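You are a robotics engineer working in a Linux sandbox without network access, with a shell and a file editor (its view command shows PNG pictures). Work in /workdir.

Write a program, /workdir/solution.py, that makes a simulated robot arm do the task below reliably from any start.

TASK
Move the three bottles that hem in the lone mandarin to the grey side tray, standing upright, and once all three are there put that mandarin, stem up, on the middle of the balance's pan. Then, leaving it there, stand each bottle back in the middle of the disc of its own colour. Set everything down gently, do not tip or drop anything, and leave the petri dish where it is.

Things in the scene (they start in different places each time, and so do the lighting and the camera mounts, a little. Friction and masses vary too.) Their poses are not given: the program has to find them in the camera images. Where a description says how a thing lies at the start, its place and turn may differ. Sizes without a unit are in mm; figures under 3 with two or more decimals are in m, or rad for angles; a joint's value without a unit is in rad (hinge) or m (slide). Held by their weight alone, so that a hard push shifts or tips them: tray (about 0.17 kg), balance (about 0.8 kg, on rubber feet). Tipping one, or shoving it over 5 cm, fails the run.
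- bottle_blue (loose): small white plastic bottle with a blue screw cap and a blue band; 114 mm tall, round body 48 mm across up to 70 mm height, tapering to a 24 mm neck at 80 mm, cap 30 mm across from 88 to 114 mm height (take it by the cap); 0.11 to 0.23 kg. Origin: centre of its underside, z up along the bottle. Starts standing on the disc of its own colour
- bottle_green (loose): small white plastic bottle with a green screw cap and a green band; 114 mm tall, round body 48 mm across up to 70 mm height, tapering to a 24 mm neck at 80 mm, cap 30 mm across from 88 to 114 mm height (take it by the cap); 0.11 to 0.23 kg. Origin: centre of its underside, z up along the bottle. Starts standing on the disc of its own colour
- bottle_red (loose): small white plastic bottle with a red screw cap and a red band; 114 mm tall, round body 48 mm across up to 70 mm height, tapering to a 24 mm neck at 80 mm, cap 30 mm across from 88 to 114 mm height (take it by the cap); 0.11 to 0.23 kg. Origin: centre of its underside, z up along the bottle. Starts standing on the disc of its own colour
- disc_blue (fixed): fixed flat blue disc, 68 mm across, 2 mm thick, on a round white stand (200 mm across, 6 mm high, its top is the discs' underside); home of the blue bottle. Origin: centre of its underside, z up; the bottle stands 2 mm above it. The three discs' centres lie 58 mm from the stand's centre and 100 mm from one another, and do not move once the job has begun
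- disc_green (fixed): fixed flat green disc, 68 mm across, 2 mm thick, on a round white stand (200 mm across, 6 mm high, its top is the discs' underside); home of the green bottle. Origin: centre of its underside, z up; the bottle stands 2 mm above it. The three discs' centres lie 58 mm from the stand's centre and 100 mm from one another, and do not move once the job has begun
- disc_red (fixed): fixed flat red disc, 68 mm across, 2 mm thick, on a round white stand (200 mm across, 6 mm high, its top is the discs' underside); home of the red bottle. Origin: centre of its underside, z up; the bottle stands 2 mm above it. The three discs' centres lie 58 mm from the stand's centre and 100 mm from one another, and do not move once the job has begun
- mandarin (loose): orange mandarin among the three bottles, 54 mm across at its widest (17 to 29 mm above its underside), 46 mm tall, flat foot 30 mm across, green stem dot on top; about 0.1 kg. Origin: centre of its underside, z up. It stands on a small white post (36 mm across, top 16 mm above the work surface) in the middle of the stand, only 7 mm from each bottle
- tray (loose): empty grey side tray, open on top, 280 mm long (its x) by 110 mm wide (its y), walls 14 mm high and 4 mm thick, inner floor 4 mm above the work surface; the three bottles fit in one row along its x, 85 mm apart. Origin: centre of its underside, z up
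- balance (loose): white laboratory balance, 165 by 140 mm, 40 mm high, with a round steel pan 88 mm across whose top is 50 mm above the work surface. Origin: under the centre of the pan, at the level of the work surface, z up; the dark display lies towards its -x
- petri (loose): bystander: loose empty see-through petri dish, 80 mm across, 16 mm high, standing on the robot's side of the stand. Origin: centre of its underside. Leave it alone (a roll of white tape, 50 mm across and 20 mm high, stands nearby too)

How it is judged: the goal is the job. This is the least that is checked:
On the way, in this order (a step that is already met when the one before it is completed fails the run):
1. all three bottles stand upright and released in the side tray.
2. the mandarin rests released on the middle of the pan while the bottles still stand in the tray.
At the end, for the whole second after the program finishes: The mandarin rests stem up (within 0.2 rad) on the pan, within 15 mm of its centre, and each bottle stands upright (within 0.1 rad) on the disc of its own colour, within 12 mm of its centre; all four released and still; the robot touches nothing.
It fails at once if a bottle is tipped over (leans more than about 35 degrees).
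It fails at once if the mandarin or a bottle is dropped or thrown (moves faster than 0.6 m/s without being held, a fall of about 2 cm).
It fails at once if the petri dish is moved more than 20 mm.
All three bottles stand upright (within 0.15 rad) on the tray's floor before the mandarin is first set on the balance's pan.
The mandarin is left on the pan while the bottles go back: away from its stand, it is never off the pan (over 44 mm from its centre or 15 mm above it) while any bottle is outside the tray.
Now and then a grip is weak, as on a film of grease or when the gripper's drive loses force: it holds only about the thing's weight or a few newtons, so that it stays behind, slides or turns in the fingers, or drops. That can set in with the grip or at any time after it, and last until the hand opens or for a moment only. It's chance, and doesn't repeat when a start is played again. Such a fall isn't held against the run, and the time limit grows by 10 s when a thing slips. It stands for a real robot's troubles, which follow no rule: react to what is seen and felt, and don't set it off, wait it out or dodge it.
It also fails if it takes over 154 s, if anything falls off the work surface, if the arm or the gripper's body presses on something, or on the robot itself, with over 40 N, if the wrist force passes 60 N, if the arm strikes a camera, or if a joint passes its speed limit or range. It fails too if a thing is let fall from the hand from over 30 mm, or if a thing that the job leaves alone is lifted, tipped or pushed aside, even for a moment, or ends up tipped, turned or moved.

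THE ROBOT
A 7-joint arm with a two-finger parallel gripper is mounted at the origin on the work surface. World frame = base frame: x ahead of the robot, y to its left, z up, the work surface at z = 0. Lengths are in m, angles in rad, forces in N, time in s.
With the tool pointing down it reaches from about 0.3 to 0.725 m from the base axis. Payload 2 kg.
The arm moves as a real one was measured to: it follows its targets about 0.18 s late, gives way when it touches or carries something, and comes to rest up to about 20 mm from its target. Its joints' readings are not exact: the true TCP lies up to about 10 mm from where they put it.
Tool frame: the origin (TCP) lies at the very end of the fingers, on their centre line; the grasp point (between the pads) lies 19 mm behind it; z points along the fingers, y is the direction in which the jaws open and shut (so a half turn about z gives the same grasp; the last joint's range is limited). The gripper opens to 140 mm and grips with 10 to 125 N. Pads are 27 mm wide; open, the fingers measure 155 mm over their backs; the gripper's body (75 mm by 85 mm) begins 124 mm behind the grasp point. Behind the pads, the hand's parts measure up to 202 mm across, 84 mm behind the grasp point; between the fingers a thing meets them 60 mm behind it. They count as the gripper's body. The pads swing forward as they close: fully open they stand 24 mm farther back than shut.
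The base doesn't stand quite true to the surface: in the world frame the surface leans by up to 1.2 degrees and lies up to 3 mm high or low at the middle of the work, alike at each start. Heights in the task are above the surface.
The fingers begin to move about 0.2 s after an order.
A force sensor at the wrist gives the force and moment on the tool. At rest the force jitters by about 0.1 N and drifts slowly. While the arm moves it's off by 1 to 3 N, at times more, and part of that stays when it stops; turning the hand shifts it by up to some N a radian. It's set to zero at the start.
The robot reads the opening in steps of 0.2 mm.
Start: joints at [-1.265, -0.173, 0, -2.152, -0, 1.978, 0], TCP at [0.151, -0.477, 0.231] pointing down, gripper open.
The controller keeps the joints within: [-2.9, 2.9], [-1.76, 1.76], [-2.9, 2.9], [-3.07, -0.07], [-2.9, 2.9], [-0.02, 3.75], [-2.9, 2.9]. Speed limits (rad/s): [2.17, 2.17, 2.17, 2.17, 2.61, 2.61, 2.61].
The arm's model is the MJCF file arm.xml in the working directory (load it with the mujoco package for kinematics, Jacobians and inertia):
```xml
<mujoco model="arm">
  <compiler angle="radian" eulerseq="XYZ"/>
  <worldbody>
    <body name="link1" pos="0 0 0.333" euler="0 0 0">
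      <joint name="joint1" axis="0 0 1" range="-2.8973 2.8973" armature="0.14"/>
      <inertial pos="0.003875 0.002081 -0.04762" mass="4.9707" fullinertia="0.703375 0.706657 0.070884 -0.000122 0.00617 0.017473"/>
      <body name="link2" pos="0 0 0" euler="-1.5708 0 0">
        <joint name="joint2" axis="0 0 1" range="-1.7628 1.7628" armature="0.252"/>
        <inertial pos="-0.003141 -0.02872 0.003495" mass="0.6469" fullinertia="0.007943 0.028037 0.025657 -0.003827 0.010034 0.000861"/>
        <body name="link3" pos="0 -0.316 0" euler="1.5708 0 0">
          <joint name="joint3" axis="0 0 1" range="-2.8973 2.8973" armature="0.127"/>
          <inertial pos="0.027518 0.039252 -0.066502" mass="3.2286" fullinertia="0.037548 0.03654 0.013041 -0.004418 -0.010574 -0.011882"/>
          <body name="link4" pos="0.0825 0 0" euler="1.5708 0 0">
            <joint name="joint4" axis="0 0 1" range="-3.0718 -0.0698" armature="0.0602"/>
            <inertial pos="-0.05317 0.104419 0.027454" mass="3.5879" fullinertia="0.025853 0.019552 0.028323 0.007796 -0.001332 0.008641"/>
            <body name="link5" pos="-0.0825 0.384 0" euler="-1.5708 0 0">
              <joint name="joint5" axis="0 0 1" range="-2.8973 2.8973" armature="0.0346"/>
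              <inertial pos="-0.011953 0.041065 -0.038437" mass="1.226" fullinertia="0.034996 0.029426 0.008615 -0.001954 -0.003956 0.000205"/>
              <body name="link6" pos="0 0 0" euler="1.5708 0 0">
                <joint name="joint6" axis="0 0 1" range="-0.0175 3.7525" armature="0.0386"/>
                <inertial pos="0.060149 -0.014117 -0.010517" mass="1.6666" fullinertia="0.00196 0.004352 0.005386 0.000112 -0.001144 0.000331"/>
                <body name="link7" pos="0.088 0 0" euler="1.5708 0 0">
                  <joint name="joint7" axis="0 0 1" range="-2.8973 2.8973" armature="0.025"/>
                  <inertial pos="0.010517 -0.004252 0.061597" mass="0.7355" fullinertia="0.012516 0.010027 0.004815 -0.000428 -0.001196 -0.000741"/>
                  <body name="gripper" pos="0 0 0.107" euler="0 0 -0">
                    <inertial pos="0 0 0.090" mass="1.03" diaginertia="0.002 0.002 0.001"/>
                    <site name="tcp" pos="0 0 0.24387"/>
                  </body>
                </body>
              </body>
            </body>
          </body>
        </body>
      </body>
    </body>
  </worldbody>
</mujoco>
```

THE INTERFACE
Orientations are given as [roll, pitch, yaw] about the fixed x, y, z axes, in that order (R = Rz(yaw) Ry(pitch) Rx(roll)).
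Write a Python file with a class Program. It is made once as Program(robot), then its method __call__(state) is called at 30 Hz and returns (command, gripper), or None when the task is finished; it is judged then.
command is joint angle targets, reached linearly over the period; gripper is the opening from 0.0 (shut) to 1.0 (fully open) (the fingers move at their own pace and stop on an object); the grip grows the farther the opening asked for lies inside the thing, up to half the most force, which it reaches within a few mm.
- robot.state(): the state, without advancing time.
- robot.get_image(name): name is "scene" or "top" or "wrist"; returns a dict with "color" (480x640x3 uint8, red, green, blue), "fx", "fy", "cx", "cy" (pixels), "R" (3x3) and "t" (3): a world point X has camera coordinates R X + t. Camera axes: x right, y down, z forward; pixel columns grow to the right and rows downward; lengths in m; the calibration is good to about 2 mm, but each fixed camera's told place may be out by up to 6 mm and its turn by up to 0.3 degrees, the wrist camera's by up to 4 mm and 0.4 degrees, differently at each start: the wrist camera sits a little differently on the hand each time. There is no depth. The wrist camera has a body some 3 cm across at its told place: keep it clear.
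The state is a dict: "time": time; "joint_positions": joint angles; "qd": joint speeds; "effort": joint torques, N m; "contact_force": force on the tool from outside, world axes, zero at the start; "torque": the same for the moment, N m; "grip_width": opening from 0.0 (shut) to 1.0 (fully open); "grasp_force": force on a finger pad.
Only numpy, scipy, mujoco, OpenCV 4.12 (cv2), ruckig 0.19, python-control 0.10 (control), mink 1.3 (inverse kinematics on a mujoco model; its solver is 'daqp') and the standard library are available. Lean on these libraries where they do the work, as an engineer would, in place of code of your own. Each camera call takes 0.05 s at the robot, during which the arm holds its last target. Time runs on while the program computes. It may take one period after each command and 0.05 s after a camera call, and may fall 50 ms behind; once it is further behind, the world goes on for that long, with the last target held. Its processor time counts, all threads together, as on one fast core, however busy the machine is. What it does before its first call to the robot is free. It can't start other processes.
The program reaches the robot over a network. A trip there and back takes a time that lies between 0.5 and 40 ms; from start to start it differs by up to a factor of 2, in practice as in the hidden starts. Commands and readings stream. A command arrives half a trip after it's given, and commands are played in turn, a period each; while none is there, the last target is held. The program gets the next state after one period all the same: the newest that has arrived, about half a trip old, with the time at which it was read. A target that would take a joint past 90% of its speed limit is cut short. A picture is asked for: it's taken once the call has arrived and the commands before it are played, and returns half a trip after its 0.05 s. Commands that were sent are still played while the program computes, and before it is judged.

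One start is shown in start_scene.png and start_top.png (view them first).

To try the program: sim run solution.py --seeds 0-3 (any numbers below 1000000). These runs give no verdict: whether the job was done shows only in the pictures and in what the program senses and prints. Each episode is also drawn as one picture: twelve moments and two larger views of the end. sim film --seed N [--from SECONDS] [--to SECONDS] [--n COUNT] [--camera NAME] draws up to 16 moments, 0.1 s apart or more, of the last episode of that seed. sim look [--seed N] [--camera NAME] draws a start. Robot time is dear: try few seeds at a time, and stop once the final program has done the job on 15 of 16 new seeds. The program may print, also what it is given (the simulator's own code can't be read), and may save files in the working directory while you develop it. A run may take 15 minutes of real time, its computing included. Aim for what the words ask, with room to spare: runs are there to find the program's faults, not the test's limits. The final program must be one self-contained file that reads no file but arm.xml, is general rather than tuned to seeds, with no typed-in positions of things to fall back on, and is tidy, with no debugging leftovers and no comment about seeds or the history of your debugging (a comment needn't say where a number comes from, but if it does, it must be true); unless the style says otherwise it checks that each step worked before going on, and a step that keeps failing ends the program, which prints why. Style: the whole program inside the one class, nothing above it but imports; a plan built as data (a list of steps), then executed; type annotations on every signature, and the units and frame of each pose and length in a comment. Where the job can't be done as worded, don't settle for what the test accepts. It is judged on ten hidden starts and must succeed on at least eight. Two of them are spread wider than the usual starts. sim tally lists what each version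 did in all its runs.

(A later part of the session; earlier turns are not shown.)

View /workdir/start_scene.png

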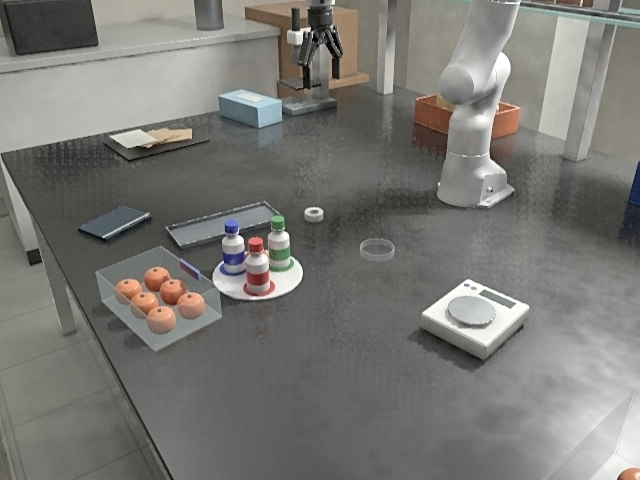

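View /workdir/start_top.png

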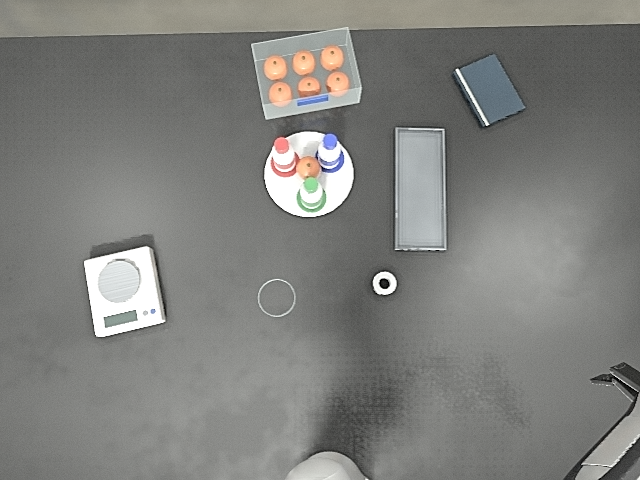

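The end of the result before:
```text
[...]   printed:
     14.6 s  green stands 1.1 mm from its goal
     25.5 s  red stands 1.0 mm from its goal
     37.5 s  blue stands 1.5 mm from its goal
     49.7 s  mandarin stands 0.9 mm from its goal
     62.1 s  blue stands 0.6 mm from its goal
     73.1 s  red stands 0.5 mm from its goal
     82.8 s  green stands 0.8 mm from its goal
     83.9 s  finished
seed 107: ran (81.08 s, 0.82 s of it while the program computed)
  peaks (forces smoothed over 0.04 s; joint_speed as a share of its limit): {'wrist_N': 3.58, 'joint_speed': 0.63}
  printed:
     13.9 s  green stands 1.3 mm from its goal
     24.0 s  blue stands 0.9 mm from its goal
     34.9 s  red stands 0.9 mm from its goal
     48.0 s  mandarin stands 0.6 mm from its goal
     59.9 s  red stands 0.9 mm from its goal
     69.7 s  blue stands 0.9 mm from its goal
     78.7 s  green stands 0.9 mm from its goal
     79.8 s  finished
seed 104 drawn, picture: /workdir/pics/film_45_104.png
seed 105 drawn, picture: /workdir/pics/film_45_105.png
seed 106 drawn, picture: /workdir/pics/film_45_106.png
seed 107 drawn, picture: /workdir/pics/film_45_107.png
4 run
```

```bash
cd /workdir; sim film --seed 101 --from 50 --to 54.5 --n 12 --camera wrist; cp $(ls -t pics/part_* | head -1) m.png; sim run solution.py --seeds 108-111 > o3.txt; grep -v ': done' o3.txt
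```

View /workdir/m.png

```text
picture: /workdir/pics/part_3_101.png
seed 108: ran (100.06 s, 0.78 s of it while the program computed)
  peaks (forces smoothed over 0.04 s; joint_speed as a share of its limit): {'wrist_N': 3.12, 'joint_speed': 0.63}
  printed:
     14.4 s  green stands 1.0 mm from its goal
     25.5 s  red stands 1.3 mm from its goal
     36.9 s  blue stands 1.1 mm from its goal
     50.8 s  mandarin stands 2.3 mm from its goal
     63.1 s  blue stands 1.1 mm from its goal
     68.2 s  stand the red bottle on its disc: the grip went weak
     77.9 s  red stands 0.5 mm from its goal
     86.6 s  stand the green bottle on its disc: the grip went weak
     90.5 s  stand the green bottle on its disc: the grip went weak
     97.7 s  green stands 0.7 mm from its goal
     98.8 s  finished
seed 109: ran (80.68 s, 0.8 s of it while the program computed)
  peaks (forces smoothed over 0.04 s; joint_speed as a share of its limit): {'wrist_N': 3.15, 'joint_speed': 0.63}
  printed:
     13.8 s  red stands 0.8 mm from its goal
     23.3 s  blue stands 1.5 mm from its goal
     35.2 s  green stands 1.4 mm from its goal
     48.6 s  mandarin stands 0.8 mm from its goal
     60.2 s  green stands 0.3 mm from its goal
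     69.8 s  blue stands 0.4 mm from its goal
     78.3 s  red stands 0.5 mm from its goal
     79.4 s  finished
seed 110: ran (86.67 s, 0.81 s of it while the program computed)
  peaks (forces smoothed over 0.04 s; joint_speed as a share of its limit): {'wrist_N': 3.52, 'joint_speed': 0.63}
  printed:
     14.8 s  blue stands 1.1 mm from its goal
     25.6 s  red stands 0.8 mm from its goal
     37.5 s  green stands 1.5 mm from its goal
     50.9 s  mandarin stands 0.3 mm from its goal
     63.8 s  green stands 1.2 mm from its goal
     74.5 s  red stands 1.2 mm from its goal
     84.3 s  blue stands 0.9 mm from its goal
     85.4 s  finished
seed 111: ran (102.68 s, 0.8 s of it while the program computed)
  peaks (forces smoothed over 0.04 s; joint_speed as a share of its limit): {'wrist_N': 3.17, 'joint_speed': 0.63}
  printed:
     15.5 s  blue stands 1.3 mm from its goal
     27.9 s  green stands 1.2 mm from its goal
     39.8 s  red stands 1.1 mm from its goal
     49.8 s  put the mandarin on the pan: the grip went weak
     59.1 s  mandarin stands 1.7 mm from its goal
     72.6 s  red stands 1.0 mm from its goal
     77.8 s  stand the green bottle on its disc: the grip went weak
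     89.1 s  green stands 0.4 mm from its goal
    100.4 s  blue stands 1.0 mm from its goal
    101.4 s  finished
seed 108 drawn, picture: /workdir/pics/film_49_108.png
seed 109 drawn, picture: /workdir/pics/film_49_109.png
seed 110 drawn, picture: /workdir/pics/film_49_110.png
seed 111 drawn, picture: /workdir/pics/film_49_111.png
4 run
```

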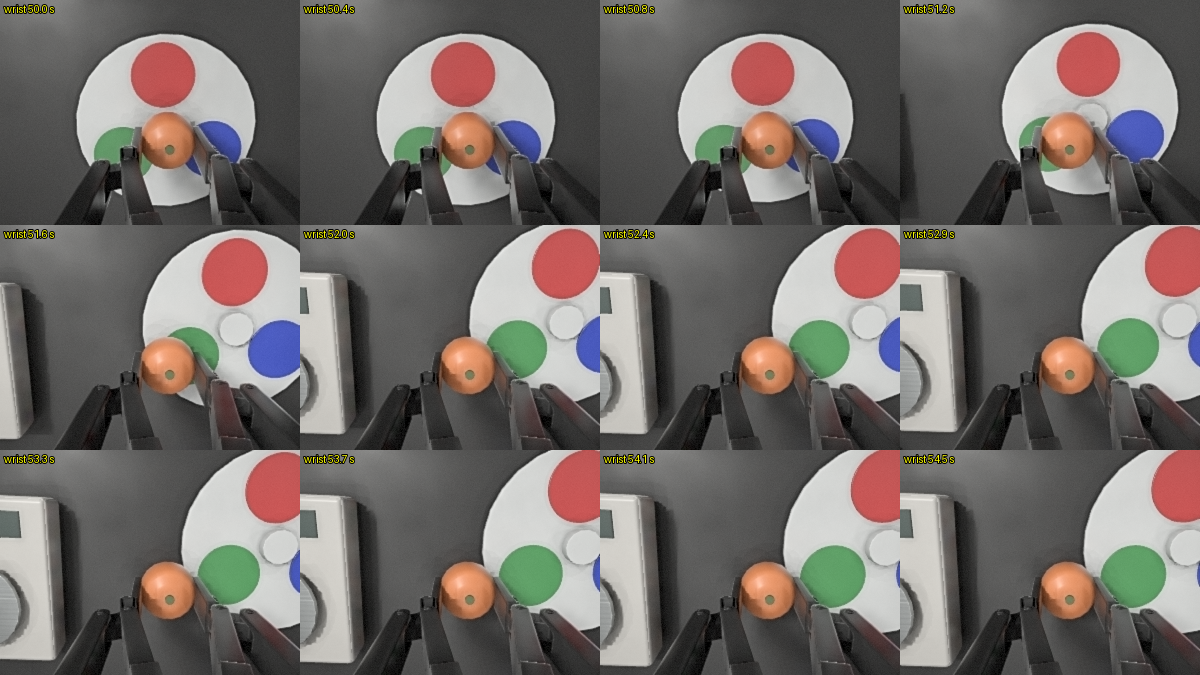

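```bash
cd /workdir; sim run solution.py --seeds 112-115 > o4.txt; grep -v ': done' o4.txt; python - <<'E'
import cv2,glob,numpy as np
T=[];M=[]
for s in range(100,116):
    im=cv2.imread(glob.glob(f'pics/film_*_{s}.png')[0])
    t=np.hstack([cv2.resize(im[735:1015,180:460],(240,240)),cv2.resize(im[700:1050,680:1130],(308,240)) ]);cv2.putText(t,str(s),(3,18),0,.6,(0,255,255),2);T.append(t)
    M.append(cv2.resize(im[225:450,300:900],(900,338))[70:300])
cv2.imwrite('m.png',np.vstack([np.hstack(T[i:i+4]) for i in range(0,16,4)]))
cv2.imwrite('m2.png',np.vstack([np.hstack(M[i:i+2]) for i in range(0,16,2)]))
E
sim tally | tail -8
```

View /workdir/m.png

View /workdir/m2.png

```text
seed 112: ran (101.43 s, 0.83 s of it while the program computed)
  peaks (forces smoothed over 0.04 s; joint_speed as a share of its limit): {'wrist_N': 3.22, 'joint_speed': 0.63}
  printed:
      9.5 s  stand the green bottle in the tray: the grip went weak
     20.0 s  green stands 1.1 mm from its goal
     31.1 s  red stands 1.5 mm from its goal
     43.8 s  blue stands 1.7 mm from its goal
     57.4 s  mandarin stands 2.4 mm from its goal
     71.0 s  blue stands 0.8 mm from its goal
     82.0 s  red stands 1.1 mm from its goal
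     89.4 s  stand the green bottle on its disc: the grip went weak
     99.0 s  green stands 0.4 mm from its goal
    100.1 s  finished
seed 113: ran (81.51 s, 0.82 s of it while the program computed)
  peaks (forces smoothed over 0.04 s; joint_speed as a share of its limit): {'wrist_N': 3.25, 'joint_speed': 0.63}
  printed:
     14.4 s  blue stands 0.4 mm from its goal
     24.8 s  green stands 1.1 mm from its goal
     36.0 s  red stands 1.0 mm from its goal
     49.5 s  mandarin stands 2.1 mm from its goal
     60.9 s  red stands 0.7 mm from its goal
     70.2 s  green stands 1.4 mm from its goal
     79.2 s  blue stands 1.2 mm from its goal
     80.2 s  finished
seed 114: ran (103.31 s, 0.75 s of it while the program computed)
  peaks (forces smoothed over 0.04 s; joint_speed as a share of its limit): {'wrist_N': 3.44, 'joint_speed': 0.63}
  printed:
      9.3 s  stand the red bottle in the tray: the grip went weak
     20.3 s  red stands 1.2 mm from its goal
     25.6 s  stand the green bottle in the tray: the grip went weak
     37.0 s  green stands 1.5 mm from its goal
     50.0 s  blue stands 1.5 mm from its goal
     63.0 s  mandarin stands 0.9 mm from its goal
     77.2 s  blue stands 0.8 mm from its goal
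     89.4 s  green stands 1.4 mm from its goal
    101.0 s  red stands 1.2 mm from its goal
    102.0 s  finished
seed 115: ran (89.76 s, 0.83 s of it while the program computed)
  peaks (forces smoothed over 0.04 s; joint_speed as a share of its limit): {'wrist_N': 3.39, 'joint_speed': 0.63}
  printed:
     15.1 s  blue stands 1.3 mm from its goal
     27.4 s  green stands 1.3 mm from its goal
     39.6 s  red stands 1.4 mm from its goal
     52.1 s  mandarin stands 0.5 mm from its goal
     65.4 s  red stands 0.6 mm from its goal
     76.6 s  green stands 1.0 mm from its goal
     87.4 s  blue stands 0.7 mm from its goal
     88.5 s  finished
seed 112 drawn, picture: /workdir/pics/film_53_112.png
seed 113 drawn, picture: /workdir/pics/film_53_113.png
seed 114 drawn, picture: /workdir/pics/film_53_114.png
seed 115 drawn, picture: /workdir/pics/film_53_115.png
4 run
version 3, snap.py: 20 runs, on seeds 0-19; peak wrist force 0 N, highest fall 0 mm, largest shift of a thing to be left alone 0 mm
version 4, dev.py: 1 runs, on seeds 1; peak wrist force 9 N, highest fall 0 mm, largest shift of a thing to be left alone 0 mm
version 5, dev.py: 3 runs, on seeds 2-4; peak wrist force 4 N, highest fall 6 mm, largest shift of a thing to be left alone 0 mm
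version 6, dev.py: 2 runs, on seeds 5-6; peak wrist force 3 N, highest fall 14 mm, largest shift of a thing to be left alone 0 mm
version 7, dev.py: 2 runs, on seeds 5-6; peak wrist force 24 N, highest fall 30 mm, largest shift of a thing to be left alone 0 mm
version 8, dev.py: 3 runs, on seeds 7-9; peak wrist force 9 N, highest fall 20 mm, largest shift of a thing to be left alone 0 mm
version 9, dev.py: 2 runs, on seeds 10-11; peak wrist force 4 N, highest fall 13 mm, largest shift of a thing to be left alone 0 mm
version 10, solution.py as it stands: 16 runs, on seeds 100-115; peak wrist force 6 N, highest fall 0 mm, largest shift of a thing to be left alone 0 mm
```

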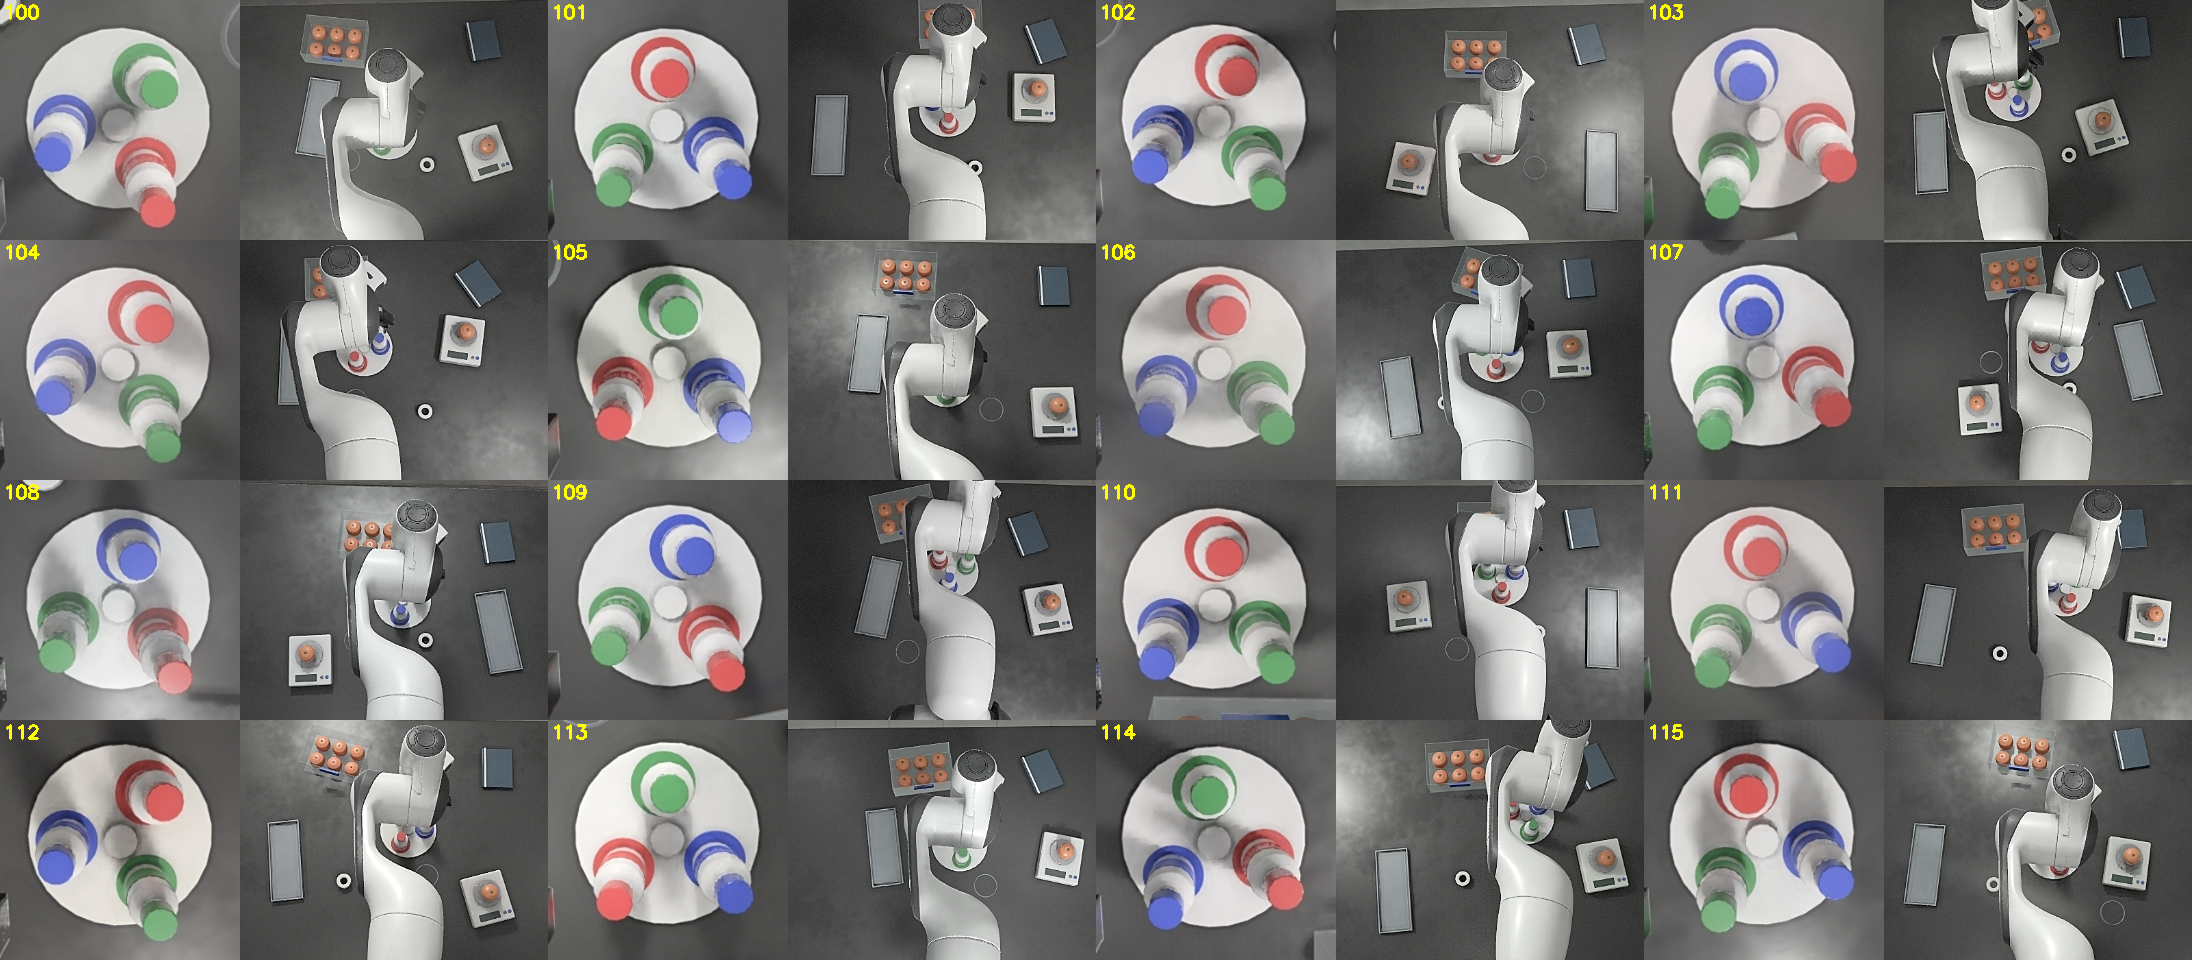

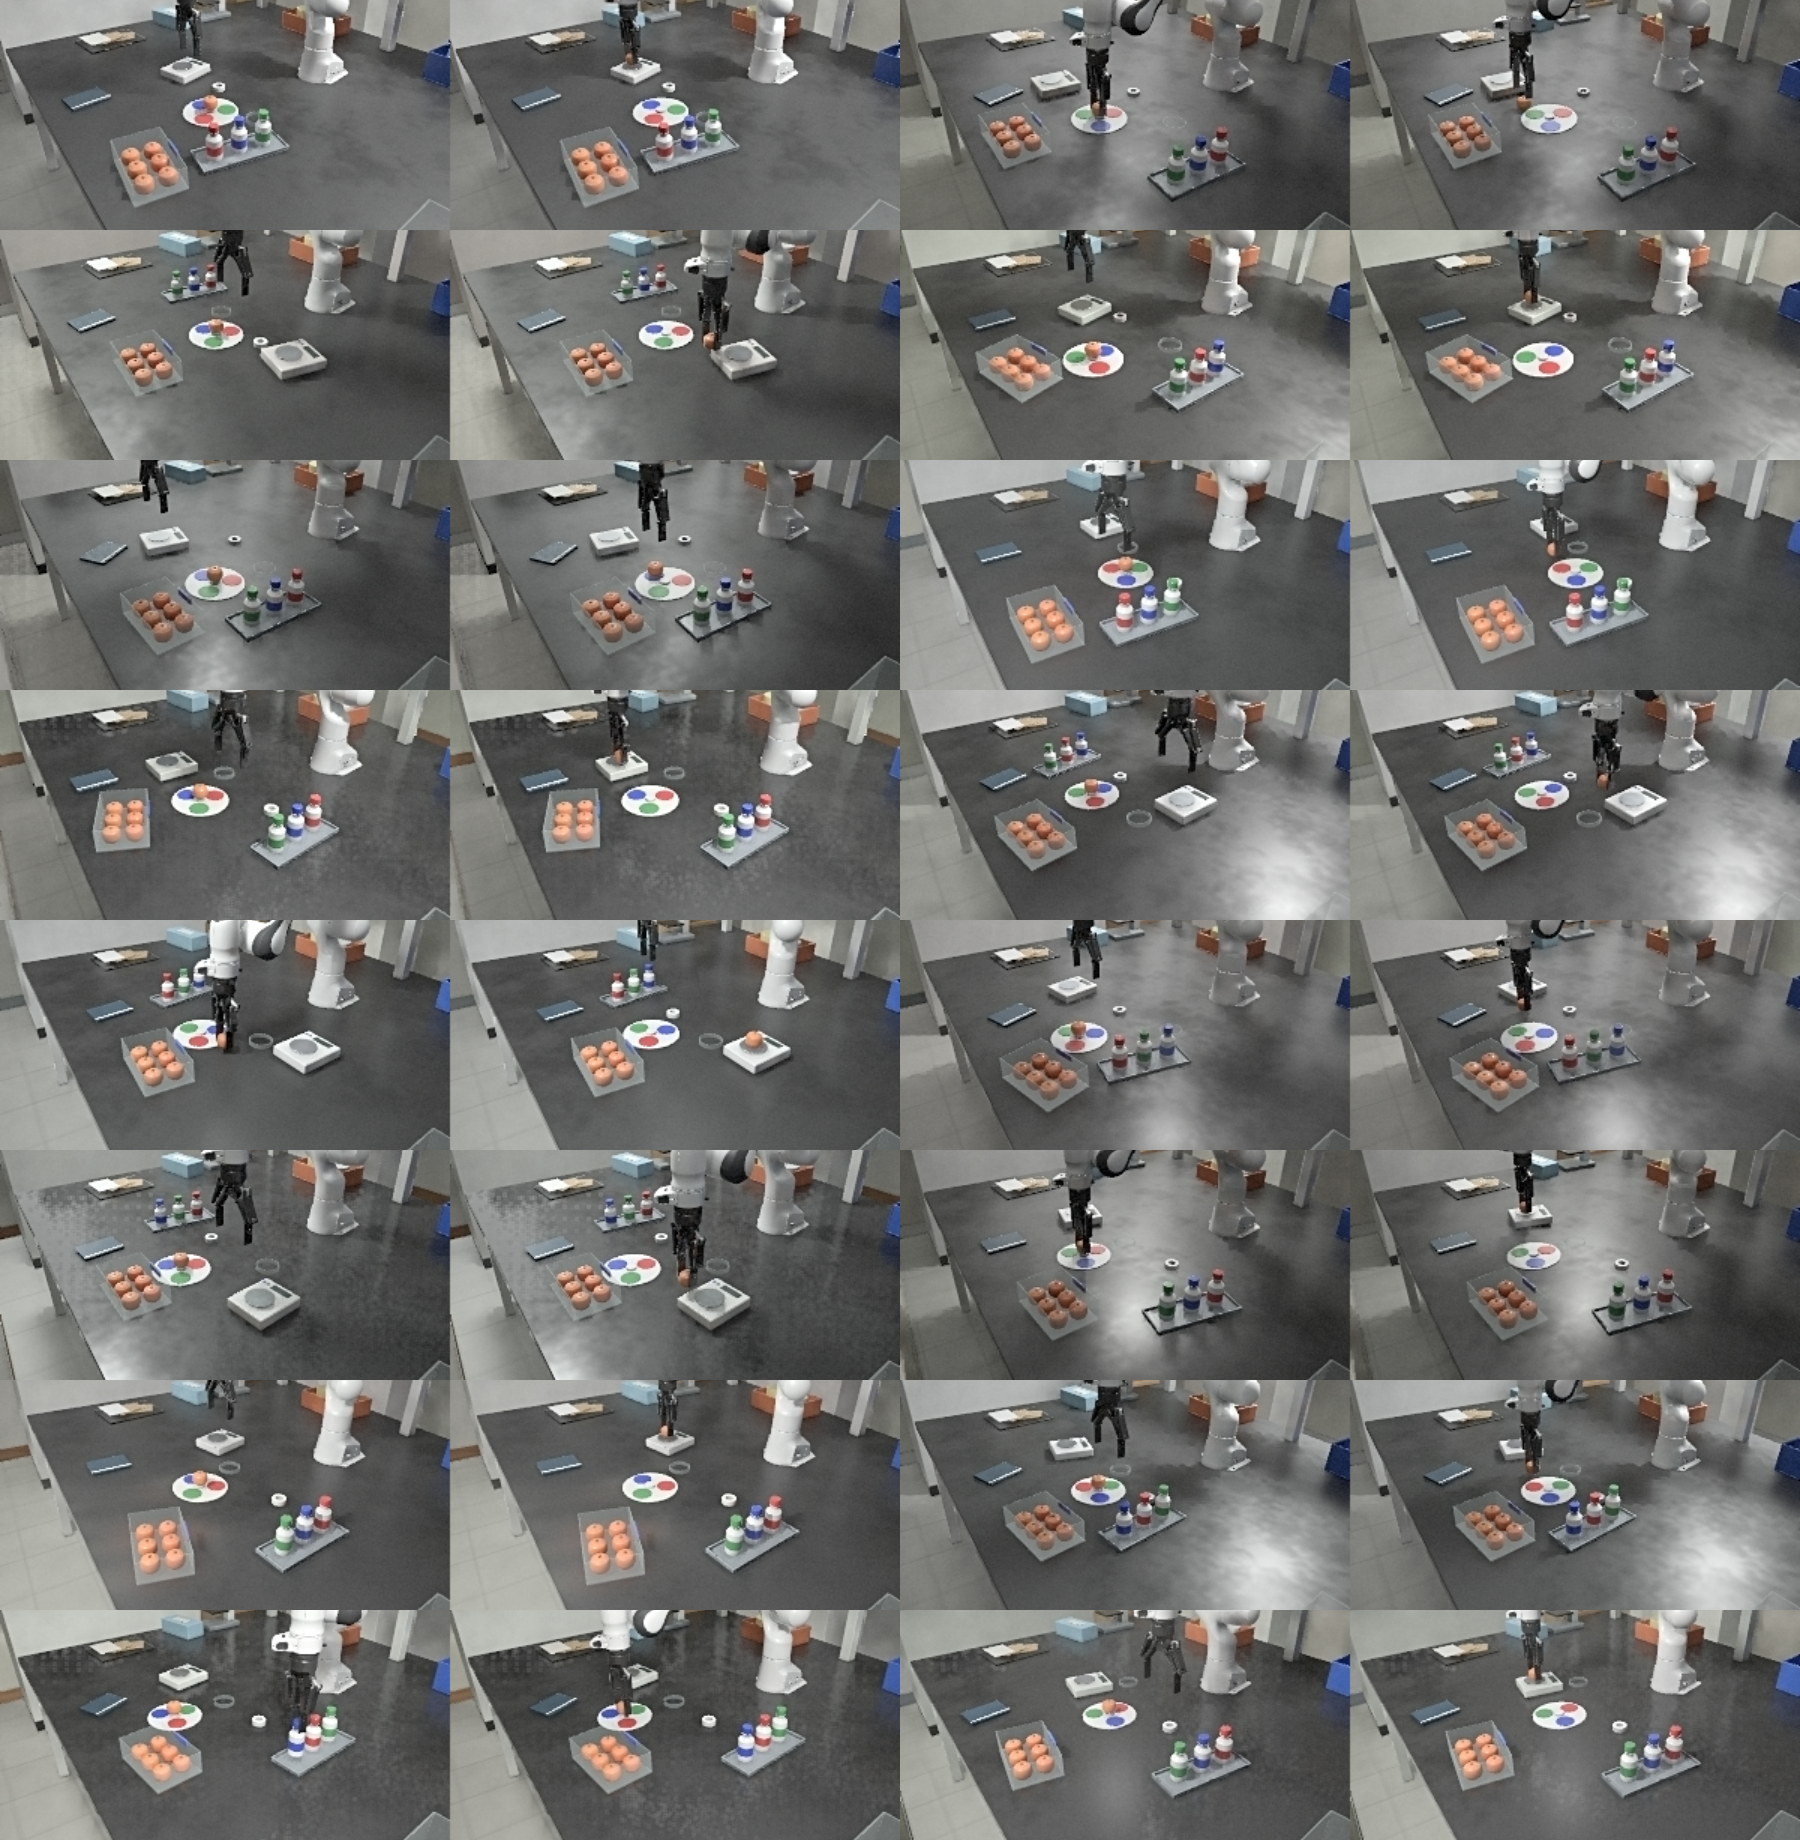

